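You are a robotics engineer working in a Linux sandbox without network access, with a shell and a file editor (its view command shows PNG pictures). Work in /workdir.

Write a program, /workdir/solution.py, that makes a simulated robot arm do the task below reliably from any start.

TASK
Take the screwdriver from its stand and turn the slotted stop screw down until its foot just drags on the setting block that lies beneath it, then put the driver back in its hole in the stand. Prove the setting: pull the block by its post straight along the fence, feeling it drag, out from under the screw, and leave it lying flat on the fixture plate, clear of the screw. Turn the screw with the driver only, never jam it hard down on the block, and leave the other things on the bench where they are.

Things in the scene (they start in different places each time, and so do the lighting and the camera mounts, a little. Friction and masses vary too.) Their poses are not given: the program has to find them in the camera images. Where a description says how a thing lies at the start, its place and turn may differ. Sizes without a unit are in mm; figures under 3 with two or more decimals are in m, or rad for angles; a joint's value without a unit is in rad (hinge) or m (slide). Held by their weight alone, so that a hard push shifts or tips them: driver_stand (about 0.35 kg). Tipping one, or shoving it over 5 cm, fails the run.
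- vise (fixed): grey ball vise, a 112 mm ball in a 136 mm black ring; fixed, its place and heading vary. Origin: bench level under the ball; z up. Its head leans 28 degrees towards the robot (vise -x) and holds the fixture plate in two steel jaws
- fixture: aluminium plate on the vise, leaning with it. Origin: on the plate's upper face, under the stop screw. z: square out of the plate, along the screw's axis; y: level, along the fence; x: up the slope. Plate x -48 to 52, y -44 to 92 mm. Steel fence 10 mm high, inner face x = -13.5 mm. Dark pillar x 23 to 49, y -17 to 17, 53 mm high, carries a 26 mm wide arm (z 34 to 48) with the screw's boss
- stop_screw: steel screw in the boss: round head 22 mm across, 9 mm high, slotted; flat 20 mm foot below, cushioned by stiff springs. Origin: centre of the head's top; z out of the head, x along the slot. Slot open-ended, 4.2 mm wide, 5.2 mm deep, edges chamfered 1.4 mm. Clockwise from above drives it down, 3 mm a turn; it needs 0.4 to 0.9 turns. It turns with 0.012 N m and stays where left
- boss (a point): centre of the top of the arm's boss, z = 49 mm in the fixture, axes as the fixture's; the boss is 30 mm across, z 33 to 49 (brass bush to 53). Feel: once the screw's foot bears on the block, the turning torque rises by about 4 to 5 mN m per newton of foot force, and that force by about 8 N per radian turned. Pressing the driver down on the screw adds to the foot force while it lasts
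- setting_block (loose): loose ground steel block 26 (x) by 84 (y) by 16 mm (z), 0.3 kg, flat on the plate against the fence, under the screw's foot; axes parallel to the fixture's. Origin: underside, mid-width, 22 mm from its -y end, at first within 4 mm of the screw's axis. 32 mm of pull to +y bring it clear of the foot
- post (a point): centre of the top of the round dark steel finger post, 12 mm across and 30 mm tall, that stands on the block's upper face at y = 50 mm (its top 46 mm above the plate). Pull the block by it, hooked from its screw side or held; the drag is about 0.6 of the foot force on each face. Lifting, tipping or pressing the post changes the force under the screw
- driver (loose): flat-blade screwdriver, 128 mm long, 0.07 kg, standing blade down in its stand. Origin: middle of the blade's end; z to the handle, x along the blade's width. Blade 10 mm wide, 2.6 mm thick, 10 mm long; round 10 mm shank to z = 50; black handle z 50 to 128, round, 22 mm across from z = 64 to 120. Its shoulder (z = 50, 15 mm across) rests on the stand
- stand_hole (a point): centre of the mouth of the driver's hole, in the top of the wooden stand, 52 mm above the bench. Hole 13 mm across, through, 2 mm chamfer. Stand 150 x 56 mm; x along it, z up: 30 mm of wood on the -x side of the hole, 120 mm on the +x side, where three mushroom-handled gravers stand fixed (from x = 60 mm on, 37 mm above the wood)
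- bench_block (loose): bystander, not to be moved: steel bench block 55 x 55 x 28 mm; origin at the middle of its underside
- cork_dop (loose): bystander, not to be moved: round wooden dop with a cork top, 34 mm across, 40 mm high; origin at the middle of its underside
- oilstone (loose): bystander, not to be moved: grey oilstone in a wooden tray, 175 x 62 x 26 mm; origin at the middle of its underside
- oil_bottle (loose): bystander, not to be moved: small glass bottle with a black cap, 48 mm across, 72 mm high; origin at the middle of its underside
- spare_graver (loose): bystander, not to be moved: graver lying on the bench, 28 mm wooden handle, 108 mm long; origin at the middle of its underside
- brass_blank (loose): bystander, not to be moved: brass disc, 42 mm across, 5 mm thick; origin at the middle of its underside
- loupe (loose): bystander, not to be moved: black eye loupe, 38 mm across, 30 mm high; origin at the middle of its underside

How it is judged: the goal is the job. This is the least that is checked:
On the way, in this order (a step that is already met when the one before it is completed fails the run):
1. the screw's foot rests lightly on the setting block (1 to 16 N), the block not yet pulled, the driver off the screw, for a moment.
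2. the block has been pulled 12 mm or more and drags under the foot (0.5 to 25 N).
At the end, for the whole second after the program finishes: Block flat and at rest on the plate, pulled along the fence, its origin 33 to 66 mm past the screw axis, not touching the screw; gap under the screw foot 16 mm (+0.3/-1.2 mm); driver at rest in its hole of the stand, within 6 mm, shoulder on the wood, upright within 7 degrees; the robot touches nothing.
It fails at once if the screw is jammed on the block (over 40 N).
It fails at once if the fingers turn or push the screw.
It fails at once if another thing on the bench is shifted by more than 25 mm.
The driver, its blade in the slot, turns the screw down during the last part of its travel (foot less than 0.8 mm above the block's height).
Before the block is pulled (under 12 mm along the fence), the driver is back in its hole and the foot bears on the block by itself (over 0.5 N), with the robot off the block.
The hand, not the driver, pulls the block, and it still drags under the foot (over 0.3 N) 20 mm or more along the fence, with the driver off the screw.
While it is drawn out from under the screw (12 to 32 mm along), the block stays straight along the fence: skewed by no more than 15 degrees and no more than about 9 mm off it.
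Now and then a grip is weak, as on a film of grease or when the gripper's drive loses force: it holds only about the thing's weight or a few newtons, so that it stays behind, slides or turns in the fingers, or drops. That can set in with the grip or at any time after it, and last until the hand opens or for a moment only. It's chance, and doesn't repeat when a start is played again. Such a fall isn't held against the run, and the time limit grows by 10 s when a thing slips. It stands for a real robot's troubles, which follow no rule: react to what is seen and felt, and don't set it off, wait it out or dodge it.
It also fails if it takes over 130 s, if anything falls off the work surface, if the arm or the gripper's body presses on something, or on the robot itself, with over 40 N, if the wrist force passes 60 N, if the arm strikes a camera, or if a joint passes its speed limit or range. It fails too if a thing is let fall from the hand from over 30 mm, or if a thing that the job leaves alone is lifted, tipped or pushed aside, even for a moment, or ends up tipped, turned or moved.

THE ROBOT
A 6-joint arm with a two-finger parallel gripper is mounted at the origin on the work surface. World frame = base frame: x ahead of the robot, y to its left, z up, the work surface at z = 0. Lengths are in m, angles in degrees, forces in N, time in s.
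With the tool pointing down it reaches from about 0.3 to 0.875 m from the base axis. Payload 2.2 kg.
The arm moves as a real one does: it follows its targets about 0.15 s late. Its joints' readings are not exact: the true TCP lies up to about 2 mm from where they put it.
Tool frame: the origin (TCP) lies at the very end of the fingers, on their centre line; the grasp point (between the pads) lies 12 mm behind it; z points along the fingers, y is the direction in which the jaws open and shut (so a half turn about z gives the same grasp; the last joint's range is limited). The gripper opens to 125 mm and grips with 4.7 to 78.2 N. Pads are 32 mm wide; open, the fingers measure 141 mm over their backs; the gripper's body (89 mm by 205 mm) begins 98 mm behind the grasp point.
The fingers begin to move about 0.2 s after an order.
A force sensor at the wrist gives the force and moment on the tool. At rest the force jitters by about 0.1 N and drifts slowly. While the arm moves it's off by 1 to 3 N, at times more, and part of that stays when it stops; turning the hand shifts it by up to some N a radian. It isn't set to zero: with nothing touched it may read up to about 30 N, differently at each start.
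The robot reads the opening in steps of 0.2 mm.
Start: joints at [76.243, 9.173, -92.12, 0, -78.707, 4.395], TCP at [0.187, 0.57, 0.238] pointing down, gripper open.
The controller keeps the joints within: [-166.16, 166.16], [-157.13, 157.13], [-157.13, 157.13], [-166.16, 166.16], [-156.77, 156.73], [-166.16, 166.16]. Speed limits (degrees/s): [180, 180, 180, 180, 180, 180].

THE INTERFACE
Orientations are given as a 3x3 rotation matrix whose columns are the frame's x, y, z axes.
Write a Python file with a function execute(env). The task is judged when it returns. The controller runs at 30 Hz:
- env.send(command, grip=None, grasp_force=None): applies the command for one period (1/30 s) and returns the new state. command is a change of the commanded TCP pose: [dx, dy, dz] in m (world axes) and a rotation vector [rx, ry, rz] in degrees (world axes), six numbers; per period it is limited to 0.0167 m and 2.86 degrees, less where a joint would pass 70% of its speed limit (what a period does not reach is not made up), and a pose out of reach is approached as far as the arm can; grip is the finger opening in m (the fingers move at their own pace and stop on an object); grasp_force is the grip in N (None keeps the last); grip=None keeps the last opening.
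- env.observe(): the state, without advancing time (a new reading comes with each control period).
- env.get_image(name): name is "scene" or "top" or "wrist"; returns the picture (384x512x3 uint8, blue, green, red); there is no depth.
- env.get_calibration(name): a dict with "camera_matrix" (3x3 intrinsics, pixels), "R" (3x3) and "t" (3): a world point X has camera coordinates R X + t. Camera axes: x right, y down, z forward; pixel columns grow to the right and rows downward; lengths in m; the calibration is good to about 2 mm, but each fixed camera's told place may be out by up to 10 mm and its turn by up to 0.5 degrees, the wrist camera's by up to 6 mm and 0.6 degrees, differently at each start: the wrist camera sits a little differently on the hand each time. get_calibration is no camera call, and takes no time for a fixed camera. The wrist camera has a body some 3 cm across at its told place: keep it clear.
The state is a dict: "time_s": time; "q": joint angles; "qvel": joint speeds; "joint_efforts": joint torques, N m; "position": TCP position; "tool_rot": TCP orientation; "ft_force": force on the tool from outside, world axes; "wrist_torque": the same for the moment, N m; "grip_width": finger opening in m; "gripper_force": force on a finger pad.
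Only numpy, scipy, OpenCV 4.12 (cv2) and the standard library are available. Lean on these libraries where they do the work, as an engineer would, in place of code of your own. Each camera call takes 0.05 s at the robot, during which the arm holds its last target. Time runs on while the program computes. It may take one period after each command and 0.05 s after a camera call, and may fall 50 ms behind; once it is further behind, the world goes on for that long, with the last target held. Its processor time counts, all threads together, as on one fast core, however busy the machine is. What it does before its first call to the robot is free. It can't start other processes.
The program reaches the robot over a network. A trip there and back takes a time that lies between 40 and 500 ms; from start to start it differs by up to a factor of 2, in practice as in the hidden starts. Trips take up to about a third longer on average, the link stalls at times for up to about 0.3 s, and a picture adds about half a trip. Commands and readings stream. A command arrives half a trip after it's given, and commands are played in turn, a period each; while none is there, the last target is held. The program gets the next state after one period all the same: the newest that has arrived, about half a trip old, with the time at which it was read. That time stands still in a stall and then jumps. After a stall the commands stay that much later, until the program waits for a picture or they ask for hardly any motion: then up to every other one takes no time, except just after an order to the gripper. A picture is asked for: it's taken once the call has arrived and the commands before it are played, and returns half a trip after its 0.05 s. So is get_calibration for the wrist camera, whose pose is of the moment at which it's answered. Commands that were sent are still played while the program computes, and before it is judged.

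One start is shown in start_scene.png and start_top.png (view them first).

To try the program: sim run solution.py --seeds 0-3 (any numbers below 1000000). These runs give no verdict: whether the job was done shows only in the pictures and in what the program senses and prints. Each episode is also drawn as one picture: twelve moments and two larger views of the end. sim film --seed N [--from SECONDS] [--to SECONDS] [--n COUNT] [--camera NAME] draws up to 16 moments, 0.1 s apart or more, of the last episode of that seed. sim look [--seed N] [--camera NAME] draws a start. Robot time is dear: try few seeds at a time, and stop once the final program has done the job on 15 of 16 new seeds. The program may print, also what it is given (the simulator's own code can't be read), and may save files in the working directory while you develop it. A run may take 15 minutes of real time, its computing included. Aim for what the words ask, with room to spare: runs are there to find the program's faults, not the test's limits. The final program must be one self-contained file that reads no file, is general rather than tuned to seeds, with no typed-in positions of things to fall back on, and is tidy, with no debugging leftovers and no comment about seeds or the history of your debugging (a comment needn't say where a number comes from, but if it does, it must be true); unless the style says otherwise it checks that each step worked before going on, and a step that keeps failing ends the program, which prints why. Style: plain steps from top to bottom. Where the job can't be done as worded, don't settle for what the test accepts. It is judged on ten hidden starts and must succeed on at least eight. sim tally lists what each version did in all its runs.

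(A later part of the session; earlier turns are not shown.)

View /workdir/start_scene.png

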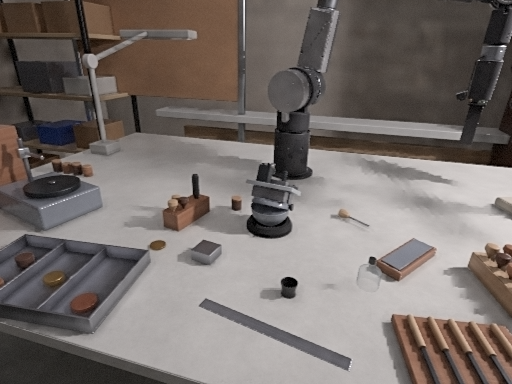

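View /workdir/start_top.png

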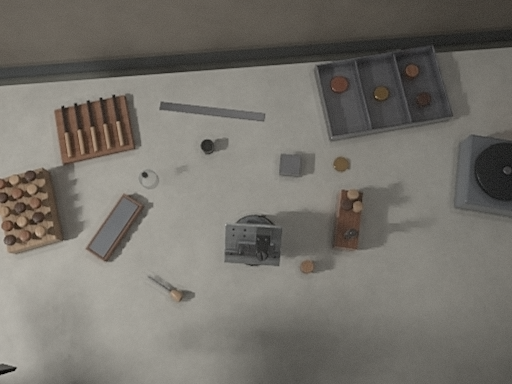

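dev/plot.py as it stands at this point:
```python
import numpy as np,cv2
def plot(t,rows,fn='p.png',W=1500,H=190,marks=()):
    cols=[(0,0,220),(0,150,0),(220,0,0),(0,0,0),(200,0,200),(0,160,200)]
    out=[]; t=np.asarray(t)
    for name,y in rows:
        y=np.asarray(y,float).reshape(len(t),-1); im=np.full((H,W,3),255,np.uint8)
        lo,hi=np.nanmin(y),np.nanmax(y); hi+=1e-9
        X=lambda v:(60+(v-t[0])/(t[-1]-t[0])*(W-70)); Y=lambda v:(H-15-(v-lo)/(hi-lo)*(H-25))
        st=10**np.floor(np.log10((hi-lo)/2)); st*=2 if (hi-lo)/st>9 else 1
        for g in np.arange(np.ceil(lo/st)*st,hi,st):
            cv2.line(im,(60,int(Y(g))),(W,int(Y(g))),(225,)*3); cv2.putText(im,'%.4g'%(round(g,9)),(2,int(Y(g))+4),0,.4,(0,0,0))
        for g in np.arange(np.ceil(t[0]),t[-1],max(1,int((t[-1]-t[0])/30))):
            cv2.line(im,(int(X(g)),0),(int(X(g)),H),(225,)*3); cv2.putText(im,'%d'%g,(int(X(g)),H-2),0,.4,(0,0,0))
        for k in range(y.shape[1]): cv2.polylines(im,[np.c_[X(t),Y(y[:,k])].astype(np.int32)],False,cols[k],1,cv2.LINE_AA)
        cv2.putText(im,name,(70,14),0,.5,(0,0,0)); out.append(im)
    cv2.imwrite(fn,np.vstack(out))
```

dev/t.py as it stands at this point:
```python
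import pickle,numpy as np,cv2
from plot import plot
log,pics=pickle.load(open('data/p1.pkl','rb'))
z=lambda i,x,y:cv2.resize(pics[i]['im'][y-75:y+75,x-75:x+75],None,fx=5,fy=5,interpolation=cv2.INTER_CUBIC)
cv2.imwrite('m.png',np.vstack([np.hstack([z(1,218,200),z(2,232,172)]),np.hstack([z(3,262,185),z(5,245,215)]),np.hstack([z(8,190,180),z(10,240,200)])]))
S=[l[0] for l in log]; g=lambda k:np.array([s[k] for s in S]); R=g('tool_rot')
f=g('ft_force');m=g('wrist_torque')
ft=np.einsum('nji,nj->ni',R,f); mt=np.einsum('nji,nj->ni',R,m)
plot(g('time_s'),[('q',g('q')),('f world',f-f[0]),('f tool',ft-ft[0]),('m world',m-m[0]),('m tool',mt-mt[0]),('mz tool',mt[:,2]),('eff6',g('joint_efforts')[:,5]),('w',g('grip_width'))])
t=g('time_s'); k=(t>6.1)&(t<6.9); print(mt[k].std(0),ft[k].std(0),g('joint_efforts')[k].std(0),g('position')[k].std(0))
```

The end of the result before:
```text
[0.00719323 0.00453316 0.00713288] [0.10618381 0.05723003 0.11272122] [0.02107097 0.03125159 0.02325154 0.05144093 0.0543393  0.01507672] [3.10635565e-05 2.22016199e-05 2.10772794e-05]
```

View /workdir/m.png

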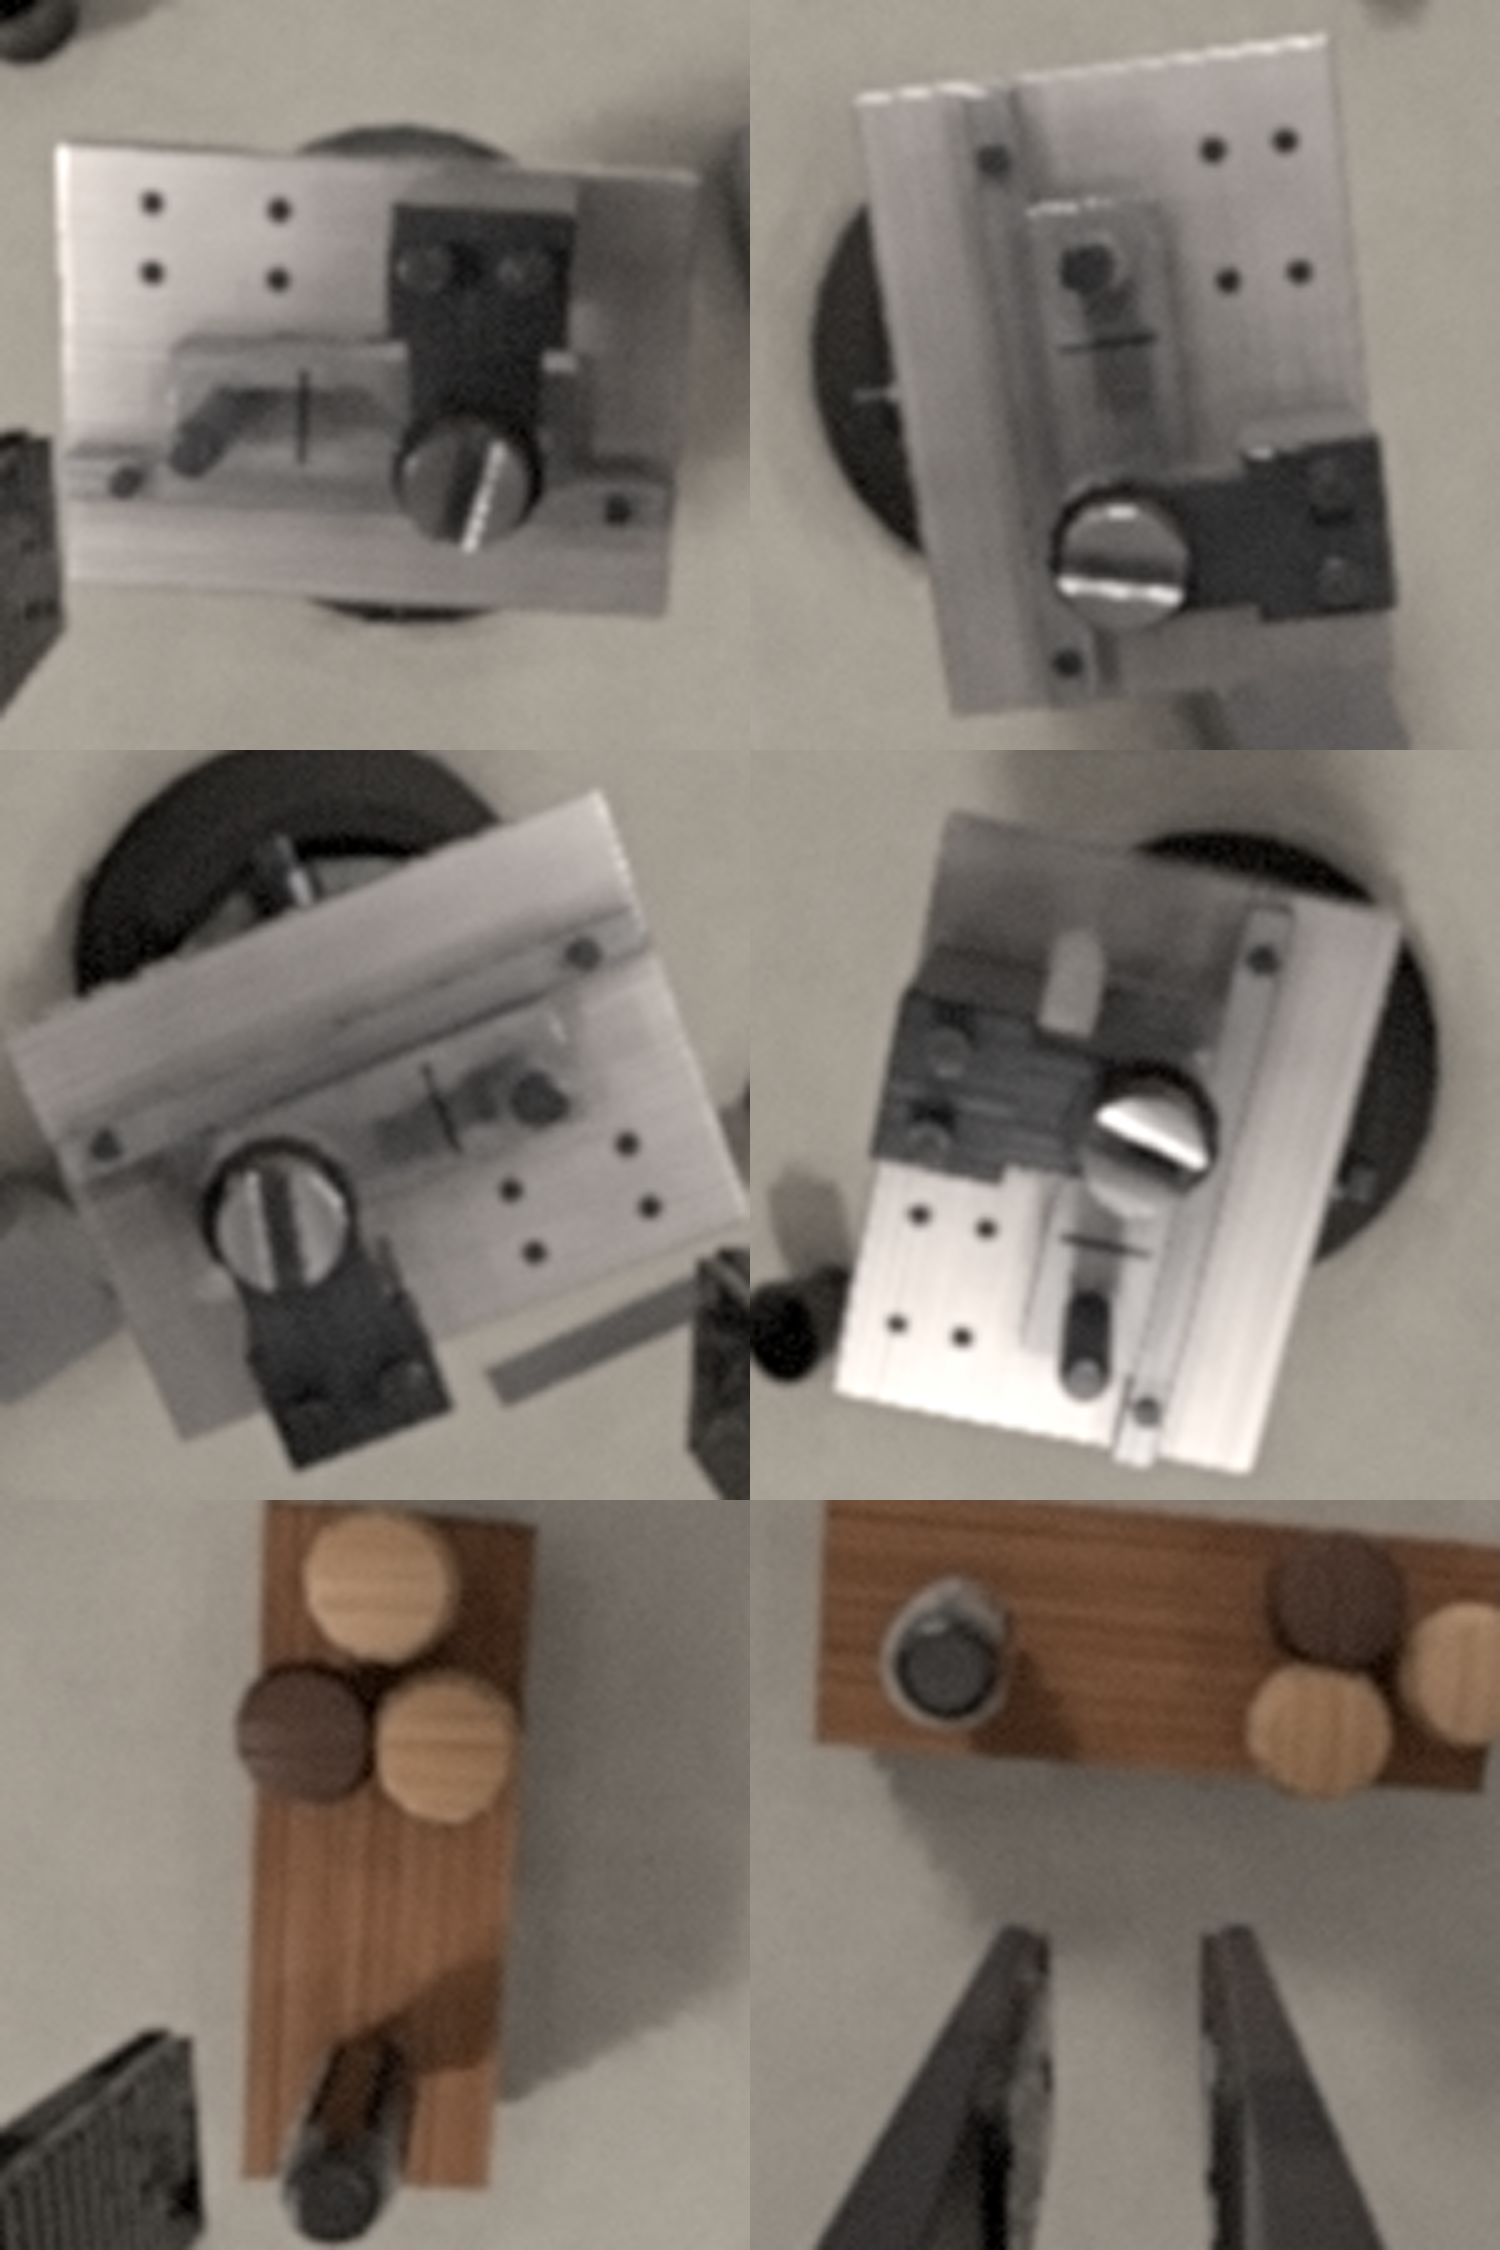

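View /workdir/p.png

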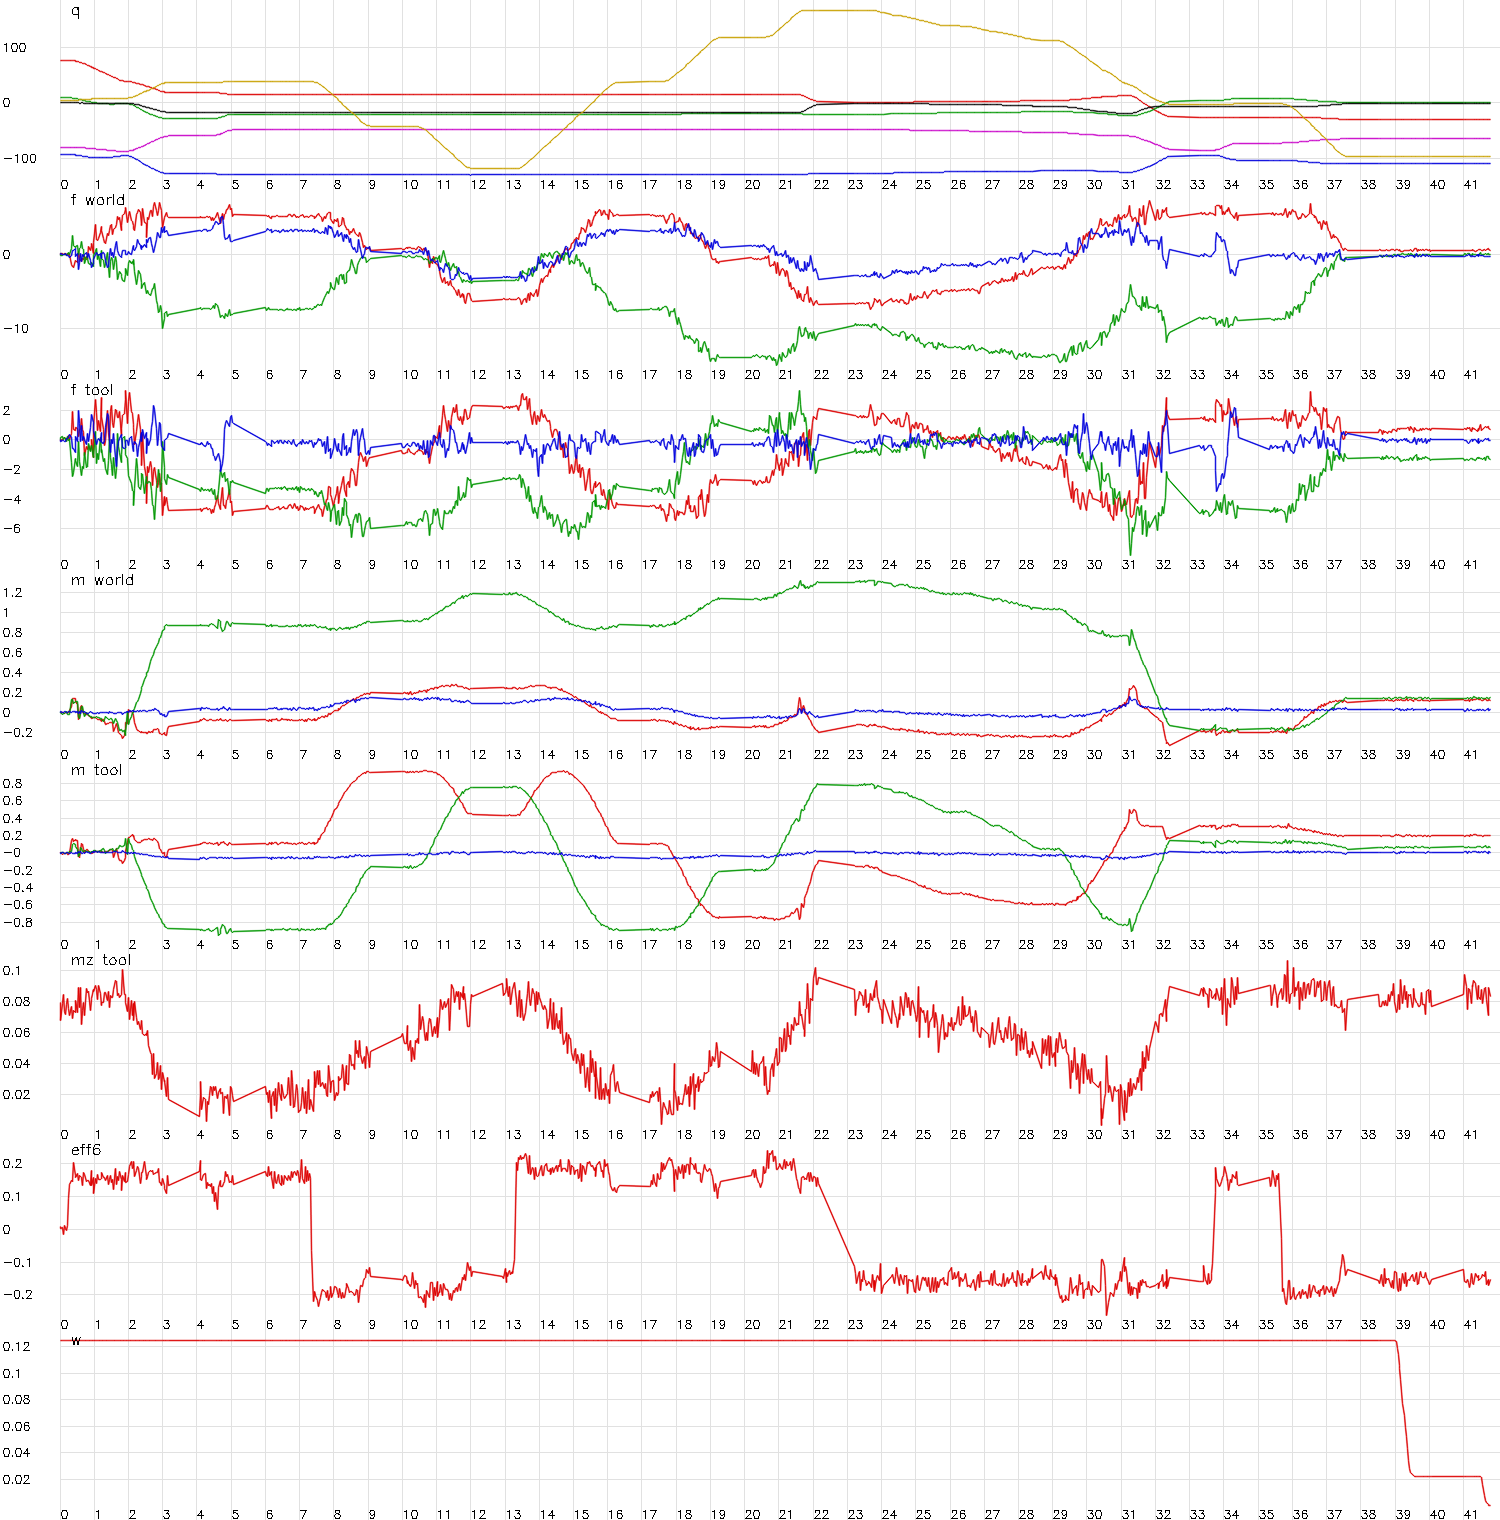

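```bash
cd /workdir; cat > dev/t.py <<'E'
import pickle,numpy as np,cv2
from plot import plot
from scipy.ndimage import uniform_filter1d as uf
from scipy.spatial.transform import Rotation as Rot
np.set_printoptions(precision=4,suppress=True,linewidth=150)
log,pics=pickle.load(open('data/p1.pkl','rb'))
S=[l[0] for l in log]; g=lambda k:np.array([s[k] for s in S]); R=g('tool_rot')
f=g('ft_force');m=g('wrist_torque');t=g('time_s')
ft=np.einsum('nji,nj->ni',R,f); mt=np.einsum('nji,nj->ni',R,m)
G=-R[:,2,:]
A=np.c_[np.ones(len(G)),G]
cm=np.linalg.lstsq(A,mt,rcond=None)[0]; print(cm); rm=mt-A@cm
cf=np.linalg.lstsq(A,ft,rcond=None)[0]; print(cf); rf=ft-A@cf
A2=np.c_[A,R.reshape(-1,9)[:,:6]]
rf2=ft-A2@np.linalg.lstsq(A2,ft,rcond=None)[0]
rm2=mt-A2@np.linalg.lstsq(A2,mt,rcond=None)[0]
P=np.array([l[1] for l in log]); k=t<21
e=g('position')-P; er=Rot.from_matrix(R@np.array([l[2] for l in log]).transpose(0,2,1)).as_rotvec(degrees=True)
plot(t,[('q',g('q')),('rf',uf(rf,5,axis=0)),('rf2',uf(rf2,5,axis=0)),('rm',np.clip(rm[:,:2],-.06,.06)),('rm2',np.clip(rm2[:,:2],-.06,.06)),('mz',np.c_[rm[:,2],uf(rm[:,2],10)]),('e',np.clip(e,-.002,.002)),('er',np.clip(er,-.5,.5))])
print(np.diff(t).round(3)[:200])
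E
python3 dev/t.py
```

View /workdir/p.png

```text
[[ 0.1859 -0.2861 -0.1646]
 [-0.0345  1.825   0.0695]
 [-1.8097 -0.0554 -0.0233]
 [-0.2898  0.5651  0.2438]]
[[-9.3164 -4.9709 10.6727]
 [ 6.9936  1.9718 -0.0357]
 [-2.7078  6.7596  0.2604]
 [18.1608  4.3107  1.4806]]
[0.    0.    0.    0.    0.025 0.05  0.033 0.033 0.025 0.033 0.025 0.033 0.008 0.058 0.042 0.042 0.033 0.025 0.033 0.05  0.025 0.033 0.025 0.025
 0.033 0.025 0.067 0.025 0.033 0.042 0.033 0.017 0.033 0.025 0.033 0.05  0.017 0.033 0.058 0.025 0.017 0.033 0.033 0.033 0.05  0.042 0.033 0.033
 0.017 0.025 0.05  0.033 0.042 0.017 0.033 0.05  0.033 0.008 0.033 0.05  0.025 0.025 0.033 0.042 0.042 0.033 0.033 0.025 0.008 0.033 0.067 0.008
 0.033 0.058 0.025 0.008 0.033 0.067 0.042 0.017 0.017 0.033 0.067 0.025 0.033 0.025 0.033 0.042 0.033 0.033 0.042 0.025 0.025 0.042 0.033 0.025
 0.033 0.042 0.033 0.9   0.017 0.017 0.033 0.058 0.042 0.033 0.033 0.025 0.033 0.025 0.033 0.033 0.033 0.017 0.033 0.058 0.042 0.033 0.025 0.042
 0.033 0.033 0.033 0.025 0.033 0.042 0.033 0.033 0.033 0.033 0.917 0.042 0.033 0.033 0.033 0.033 0.025 0.033 0.033 0.042 0.033 0.025 0.033 0.033
 0.033 0.    0.025 0.05  0.033 0.067 0.017 0.033 0.042 0.033 0.033 0.025 0.033 0.05  0.033 0.033 0.033 0.033 0.017 0.033 0.05  0.033 0.033 0.025
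 0.033 0.017 0.033 0.05  0.042 0.033 0.008 0.025 0.058 0.033 0.033 0.025 0.025 0.033 0.042 0.042 0.033 0.033 0.033 0.033 0.017 0.033 0.058 0.033
 0.033 0.033 0.033 0.008 0.033 0.05  0.033 0.033]
```

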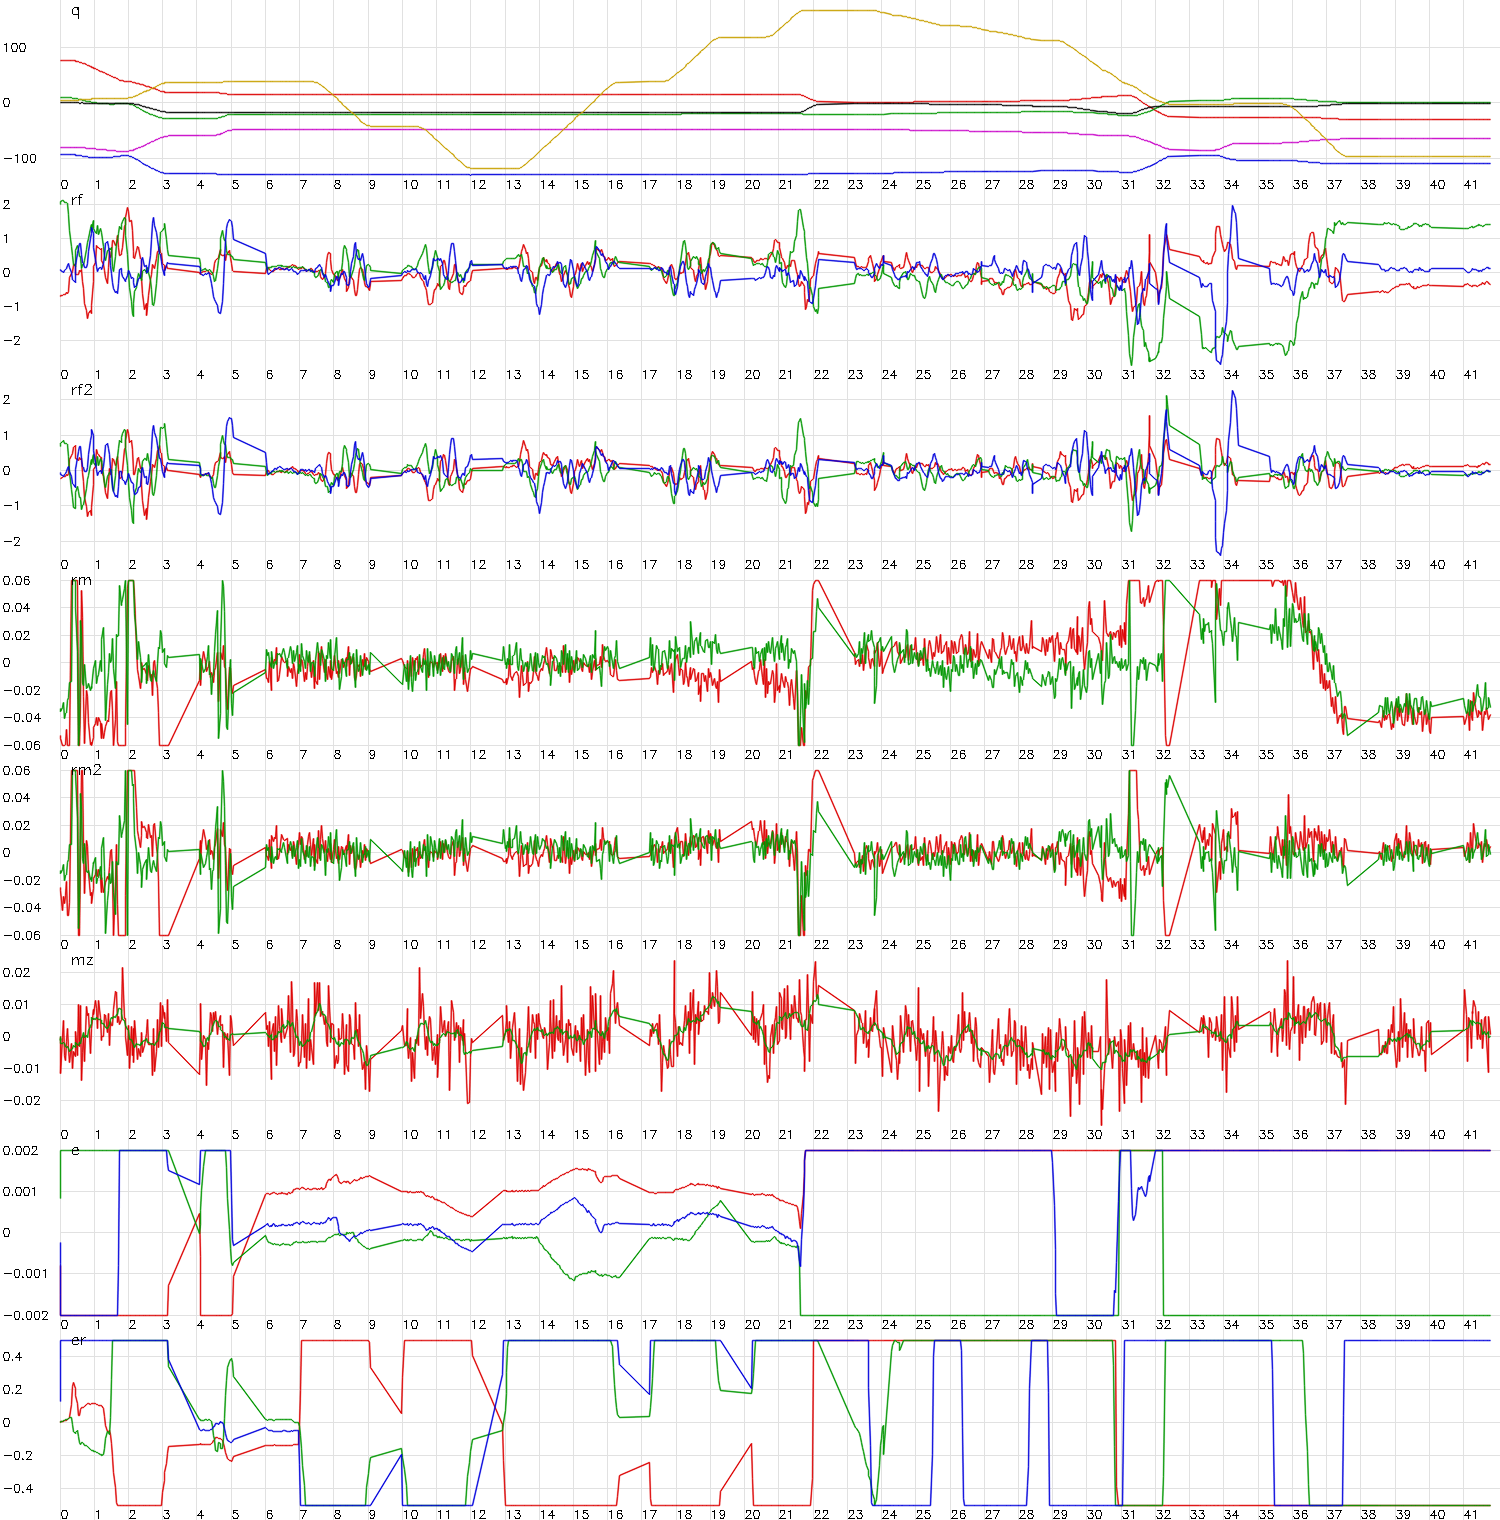

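```bash
cd /workdir; cat > dev/ba.py <<'E'
import pickle,numpy as np,cv2
from scipy.optimize import least_squares
from scipy.spatial.transform import Rotation as Rot
np.set_printoptions(precision=4,suppress=True,linewidth=150)
log,pics=pickle.load(open('data/p1.pkl','rb'))
def rot(ax,deg): return Rot.from_euler(ax,deg,degrees=True).as_matrix()
for p in pics:
    c=p['cal'];s=p['s'];R=s['tool_rot']; print(p['tag'],(R.T@(-c['R'].T@c['t']-s['position'])*1000).round(2),Rot.from_matrix(R.T@c['R'].T).as_rotvec(degrees=True))
K=pics[0]['cal']['camera_matrix']
# clicks from the zoomed crops: holes a,b,c,d, fence+,fence-, head
crop={1:(218,200,0,0),2:(232,172,750,0),3:(262,185,0,750),5:(245,215,750,750)}
cl={1:[(152,203),(279,210),(152,272),(278,279),(124,481),(618,510),(470,485)],
2:[(1285,140),(1299,271),(1213,150),(1227,280),(993,158),(1068,662),(1122,562)],
3:[(650,1207),(534,1251),(627,1143),(511,1190),(583,954),(105,1144),(284,1226)],
5:[(897,1323),(919,1215),(961,1336),(986,1227),(1146,1410),(1263,958),(1146,1152)]}
def refine(im,uv):
    g=np.log(cv2.cvtColor(im,cv2.COLOR_BGR2GRAY).astype(np.float32)+10)
    r=cv2.GaussianBlur(g,(0,0),3)-cv2.GaussianBlur(g,(0,0),1.3)
    x,y=np.round(uv).astype(int); w=r[y-3:y+4,x-3:x+4]; j,i=np.unravel_index(w.argmax(),w.shape); x+=i-3;y+=j-3
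    f=lambda a,b,c:.5*(a-c)/(a-2*b+c)
    return np.array([x+f(*r[y,x-1:x+2]),y+f(*r[y-1:y+2,x])])
obs=[]
for i in cl:
    x,y,ox,oy=crop[i]
    for k,(u,v) in enumerate(cl[i]):
        uv=np.array([x-75+(u-ox+.5)/5-.5,y-75+(v-oy+.5)/5-.5])
        obs.append((i,k,refine(pics[i]['im'],uv) if k<6 else uv))
def proj(x,i,X):
    c=pics[i]['cal']; Xc=Rot.from_rotvec(x[3:6]).apply(c['R']@X+c['t']+x[:3]); u=K@Xc; return u[:2]/u[2]
def res(x): return np.r_[np.concatenate([(proj(x,i,x[6+3*k:9+3*k])-uv)*(1 if k<6 else .3) for i,k,uv in obs]),x[:3]/.004*.15,x[3:6]/.006*.15]
x=least_squares(res,np.r_[np.zeros(6),np.tile([.6,.03,.13],7)],x_scale=.001).x
for i in (0,4,6):
    for k in range(6):
        if i==6 and k in(0,2,4): continue
        obs.append((i,k,refine(pics[i]['im'],proj(x,i,x[6+3*k:9+3*k]))))
x=least_squares(res,x,x_scale=.001).x
print(x[:3]*1000,np.degrees(x[3:6]))
for i,k,uv in obs: print(i,k,(proj(x,i,x[6+3*k:9+3*k])-uv).round(2),end=' | ')
X=x[6:].reshape(-1,3); print(X)
d=X[4]-X[5]; h=np.degrees(np.arctan2(-d[0],d[1])); print(h,d); F=rot('z',h)@rot('y',-28)
L=(X-X[6])@F; L[:,2]-=L[:4,2].mean(); print(L*1000); O=X[6]-F[:,2]*L[6,2]; print('origin',O)
out=[]
for i in (0,1,2,3,4,5):
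    im=cv2.resize(pics[i]['im'],None,fx=4,fy=4,interpolation=cv2.INTER_CUBIC)
    def poly(P): cv2.polylines(im,[np.array([(proj(x,i,O+F@np.array(p)/1000)*4+1.5)*16 for p in P]).astype(np.int32)],True,(0,0,255),1,cv2.LINE_AA,4)
    poly([(-48,-44,0),(52,-44,0),(52,92,0),(-48,92,0)]); poly([(23,-17,53),(49,-17,53),(49,17,53),(23,17,53)])
    a=np.linspace(0,6.283,40)
    for cx,cy,z,r in((0,0,49,15),(0,0,L[6,2]*1000,11),(0,50,46,6)): poly(np.c_[cx+r*np.cos(a),cy+r*np.sin(a),z+0*a])
    u,v=(proj(x,i,O+F@[0,.02,.02])*4).astype(int); out.append(im[v-300:v+300,u-300:u+300])
cv2.imwrite('m.png',np.vstack([np.hstack(out[:3]),np.hstack(out[3:])]))
# kinematics (product of exponentials)
S=[l[0] for l in log][::7]; Q=np.radians([s['q'] for s in S]); P=np.array([s['position'] for s in S]); RR=np.array([s['tool_rot'] for s in S])
import itertools
best=[]
for sg in itertools.product((1,-1),repeat=5):
  for ax4,ax6 in itertools.product('xz',repeat=2):
    R=Rot.from_euler('z',Q[:,0])
    for a,s_,j in zip(('y','y',ax4,'y',ax6),sg,range(1,6)): R=R*Rot.from_euler(a,s_*Q[:,j])
    D=R.inv()*Rot.from_matrix(RR); best.append(((D*D[0].inv()).magnitude().max(),sg,ax4,ax6,D[0].as_matrix().round(3)))
best.sort(key=lambda b:b[0]); print(best[0],best[1][:4])
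_,sg,ax4,ax6,_=best[0]; Rs=[Rot.from_euler('z',Q[:,0])]
for a,s_,j in zip(('y','y',ax4,'y',ax6),sg,range(1,6)): Rs.append(Rs[-1]*Rot.from_euler(a,s_*Q[:,j]))
A=np.concatenate([r.as_matrix() for r in Rs],2).reshape(-1,18); c=np.linalg.lstsq(A,P.ravel(),rcond=1e-6)[0]; print(c.reshape(6,3),np.abs(A@c-P.ravel()).max())
E
python3 dev/ba.py
```

View /workdir/m.png

```text
v_far [  67.22    7.8  -203.59] [-9.6407 -9.7258 89.5216]
v0 [  67.13    7.54 -203.43] [-9.6607 -9.7499 89.495 ]
v80 [  67.24    7.55 -203.76] [-9.6203 -9.7376 89.5048]
v155 [  67.2     7.66 -203.67] [-9.611  -9.7373 89.4995]
v0 [  67.23    7.55 -203.78] [-9.6257 -9.7331 89.4989]
v-80 [  67.26    7.58 -203.76] [-9.626  -9.7405 89.5148]
v-155 [  67.28    7.36 -203.78] [-9.6155 -9.7564 89.5306]
s_far [  67.19    8.39 -203.96] [-9.6263 -9.7295 89.575 ]
s0 [  67.19    7.53 -203.44] [-9.6428 -9.7605 89.5004]
s90 [  67.25    7.57 -203.76] [-9.6215 -9.7324 89.5068]
g22 [  67.23    7.56 -203.76] [-9.6236 -9.7375 89.5034]
g0 [  67.24    7.56 -203.76] [-9.6225 -9.7384 89.5027]
[  4.7064 -12.8684  33.4667] [-0.7556 -0.7831  0.376 ]
1 0 [-0.03 -0.23] | 1 1 [ 0.06 -0.39] | 1 2 [-0.01 -0.18] | 1 3 [ 0.34 -0.41] | 1 4 [-0.16  0.  ] | 1 5 [-0.08  0.56] | 1 6 [-0.95 -0.08] | 2 0 [0.38 0.09] | 2 1 [0.67 0.26] | 2 2 [0.39 0.01] | 2 3 [ 0.35 -0.02] | 2 4 [0.82 0.43] | 2 5 [0.   0.46] | 2 6 [0.72 0.67] | 3 0 [-0.36 -0.53] | 3 1 [-0.3  -0.01] | 3 2 [-0.41 -0.47] | 3 3 [-0.7  -0.78] | 3 4 [-0.63 -0.78] | 3 5 [-0.13 -0.25] | 3 6 [-0.97 -0.91] | 5 0 [-0.1  0.7] | 5 1 [-0.24  0.59] | 5 2 [-0.01  0.74] | 5 3 [0.13 0.01] | 5 4 [0.25 0.74] | 5 5 [0.24 1.08] | 5 6 [-0.6   0.24] | 0 0 [0.24 0.17] | 0 1 [-0.06  0.04] | 0 2 [ 0.3  -0.07] | 0 3 [ 0.01 -0.33] | 0 4 [ 0.26 -0.81] | 0 5 [-1.44 -0.46] | 4 0 [ 0.18 -0.15] | 4 1 [ 0.25 -0.26] | 4 2 [ 0.15 -0.06] | 4 3 [ 0.43 -0.39] | 4 4 [-0.33  0.06] | 4 5 [-0.1   0.59] | 6 1 [ 0.94 -1.06] | 6 3 [1.29 0.38] | 6 5 [-2.37  0.41] | [[ 0.6226  0.073   0.1972]
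 [ 0.6157  0.0494  0.198 ]
 [ 0.6111  0.0762  0.1908]
 [ 0.6051  0.0525  0.1895]
 [ 0.5734  0.0888  0.1811]
 [ 0.5465 -0.0012  0.1839]
 [ 0.55    0.0264  0.2275]]
-16.65220050266167 [ 0.0269  0.09   -0.0028]
[[ 35.3905  65.3742   0.2834]
 [ 35.9065  40.8178   0.9323]
 [ 21.8021  65.1791   0.171 ]
 [ 22.1207  40.7832  -1.3867]
 [-17.7956  66.4865  10.2744]
 [-16.4849 -27.4622  12.7394]
 [  0.       0.      53.3999]]
origin [0.574  0.0192 0.1804]
(np.float64(9.97987867732212e-16), (1, -1, 1, -1, 1), 'z', 'z', array([[-1.,  0.,  0.],
       [-0., -1.,  0.],
       [ 0.,  0.,  1.]])) (np.float64(0.48258038192872693), (1, -1, 1, -1, 1), 'x', 'z')
[[-0.      0.0053  0.3396]
 [-0.      0.0053  0.4041]
 [-0.      0.0053  0.2722]
 [ 0.     -0.0309  0.2722]
 [-0.     -0.0309  0.1967]
 [-0.     -0.      0.1967]] 1.3322676295501878e-15
```

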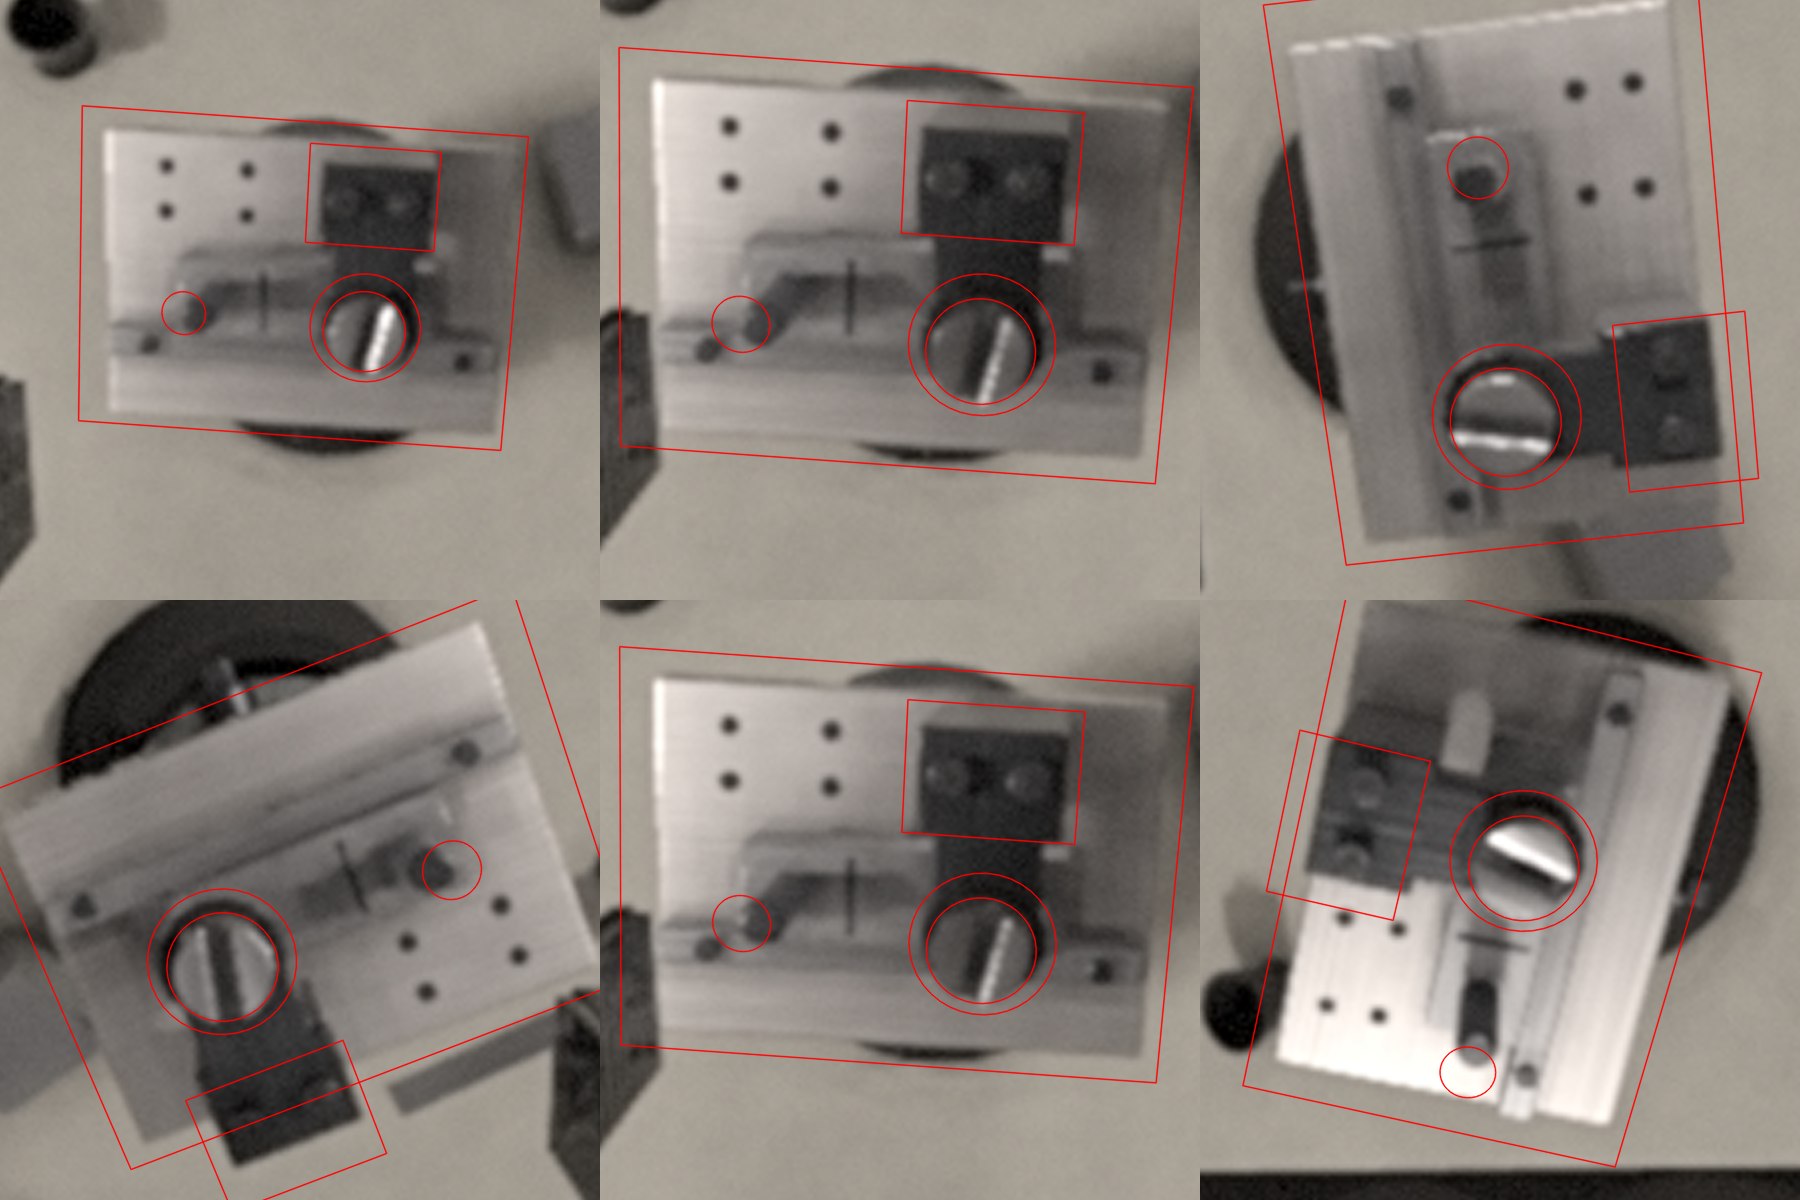

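```bash
cd /workdir; python3 - <<'E'
s=open('dev/ba.py').read()
head=s[:s.index("def proj(x,i,X)")].replace("print(p['tag']","0 and print(p['tag']")
open('dev/ba2.py','w').write(head+'''
from scipy.ndimage import map_coordinates
corn={1:[(57,145),(697,178),(665,615),(68,580)],2:[(1327,35),None,(950,715),(857,98)],3:[None,(185,1440),(8,1037),(598,790)],5:[(835,1393),(948,815),(1402,915),(1252,1473)]}
CM=np.array([(52,92,0),(52,-44,0),(-48,-44,0),(-48,92,0)])/1000
cob=[(i,k,np.array([crop[i][0]-75+(c[0]-crop[i][2]+.5)/5-.5,crop[i][1]-75+(c[1]-crop[i][3]+.5)/5-.5])) for i in corn for k,c in enumerate(corn[i]) if c]
def proj(x,i,L):
    F=rot('z',x[9])@rot('y',-28+x[10])@rot('x',x[11]); X=x[6:9]+np.atleast_2d(L)@F.T
    c=pics[i]['cal']; Xc=Rot.from_rotvec(x[3:6]).apply(X@c['R'].T+c['t']+x[:3]); u=Xc@K.T; return (u[:,:2]/u[:,2:]).squeeze()
edges=[]
def res(x):
    r=[(proj(x,i,x[12+3*k:15+3*k])-uv)*(1 if k<6 else .3) for i,k,uv in obs]+[(proj(x,i,CM[k])-uv)*.15 for i,k,uv in cob]
    r+=[((proj(x,i,P)-uv)*n).sum(1)*.25 for i,P,uv,n in edges]
    return np.r_[np.concatenate(r),x[:3]/.004*.15,x[3:6]/.006*.15,x[[14,17,20,23]]*1e4,x[10:12]*.3]
x=np.r_[np.zeros(6),.6,.02,.13,-14,0,0,np.tile([0,0,0.],7)]
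x=least_squares(res,x,x_scale='jac').x
for i in (0,4):
    for k in range(6): obs.append((i,k,refine(pics[i]['im'],proj(x,i,x[12+3*k:15+3*k]))))
segs=[((52,88,0),(52,30,0)),((-48,-40,0),(-48,88,0)),((48,92,0),(-10,92,0)),((48,-44,0),(-10,-44,0)),((26,17,53),(47,17,53)),((26,-17,53),(47,-17,53)),((49,-14,53),(49,14,53))]
for it in range(3):
  edges=[]
  for i in range(6):
    g=cv2.GaussianBlur(np.log(cv2.cvtColor(pics[i]['im'],6).astype(np.float32)+10),(0,0),.7)
    for a,b in segs:
        P=np.linspace(a,b,8)/1000; u=proj(x,i,P); d=u[-1]-u[0]; n=np.array([-d[1],d[0]])/np.hypot(*d)
        o=np.arange(-2.5,2.6,.1); pts=u[:,None]+o[:,None]*n; pr=np.abs(np.gradient(map_coordinates(g,[pts[...,1],pts[...,0]],order=3),axis=1))
        j=pr.argmax(1); ok=(pr.max(1)>.006)&(j>0)&(j<len(o)-1)
        if ok.sum()>1: edges.append((i,P[ok],(u+o[j][:,None]*n)[ok],n))
  x=least_squares(res,x,x_scale='jac',loss='soft_l1',f_scale=.2).x
print(x[:3]*1000,np.degrees(x[3:6]),x[6:12]); print(x[12:].reshape(-1,3)*1000)
for i in range(6): print(i,[(proj(x,i,x[12+3*k:15+3*k])-uv).round(2).tolist() for j,k,uv in obs if j==i])
out=[]
for i in (0,1,2,3,4,5):
    im=cv2.resize(pics[i]['im'],None,fx=4,fy=4,interpolation=cv2.INTER_CUBIC)
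    def poly(P): cv2.polylines(im,[((proj(x,i,np.array(P)/1000)*4+1.5)*16).astype(np.int32)],True,(0,0,255),1,cv2.LINE_AA,4)
    poly([(-48,-44,0),(52,-44,0),(52,92,0),(-48,92,0)]); poly([(23,-17,53),(49,-17,53),(49,17,53),(23,17,53)])
    a=np.linspace(0,6.283,40)
    for cx,cy,z,r in((0,0,49,15),(0,0,x[-1]*1000,11),(0,50,46,6)): poly(np.c_[cx+r*np.cos(a),cy+r*np.sin(a),z+0*a])
    u,v=(proj(x,i,[0,.02,.02])*4).astype(int); out.append(im[v-300:v+300,u-300:u+300])
cv2.imwrite('m.png',np.vstack([np.hstack(out[:3]),np.hstack(out[3:])]))
''')
E
python3 dev/ba2.py
```

View /workdir/m.png

```text
[-0.3664  4.7798  0.9737] [-0.1596  0.0747  0.2009] [  0.6047   0.0129   0.1192 -16.0644  -0.1474   1.4088]
[[ 40.8248  72.0828   0.0006]
 [ 40.7718  44.9517   0.0009]
 [ 25.6808  72.0829   0.0007]
 [ 25.5486  44.919    0.0009]
 [-18.3295  74.3381  11.8112]
 [-18.411  -30.811   14.5635]
 [  0.5888   1.4149  59.3849]]
0 [[-0.25, 0.13], [-0.19, 0.09], [-0.17, 0.1], [-0.23, 0.03], [-0.06, 0.07], [-0.08, 0.23]]
1 [[0.02, -0.23], [-0.02, -0.32], [0.06, -0.24], [0.06, -0.22], [-0.02, -0.17], [0.03, -0.12], [-1.83, -0.31]]
2 [[0.24, -0.01], [0.2, -0.06], [0.23, -0.07], [0.14, -0.08], [0.53, 0.67], [0.15, 0.09], [-0.08, 0.68]]
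3 [[-0.2, -0.47], [-0.36, -0.63], [-0.23, -0.41], [-0.48, -0.68], [-0.66, -0.52], [-0.53, -0.4], [-1.99, -0.73]]
4 [[0.23, -0.15], [0.18, -0.19], [0.23, -0.12], [0.15, -0.2], [-0.17, -0.12], [0.02, -0.09]]
5 [[0.14, 0.21], [0.27, 0.09], [0.13, 0.32], [0.19, 0.16], [0.06, 0.57], [-0.14, 0.32], [-1.72, 0.09]]
```

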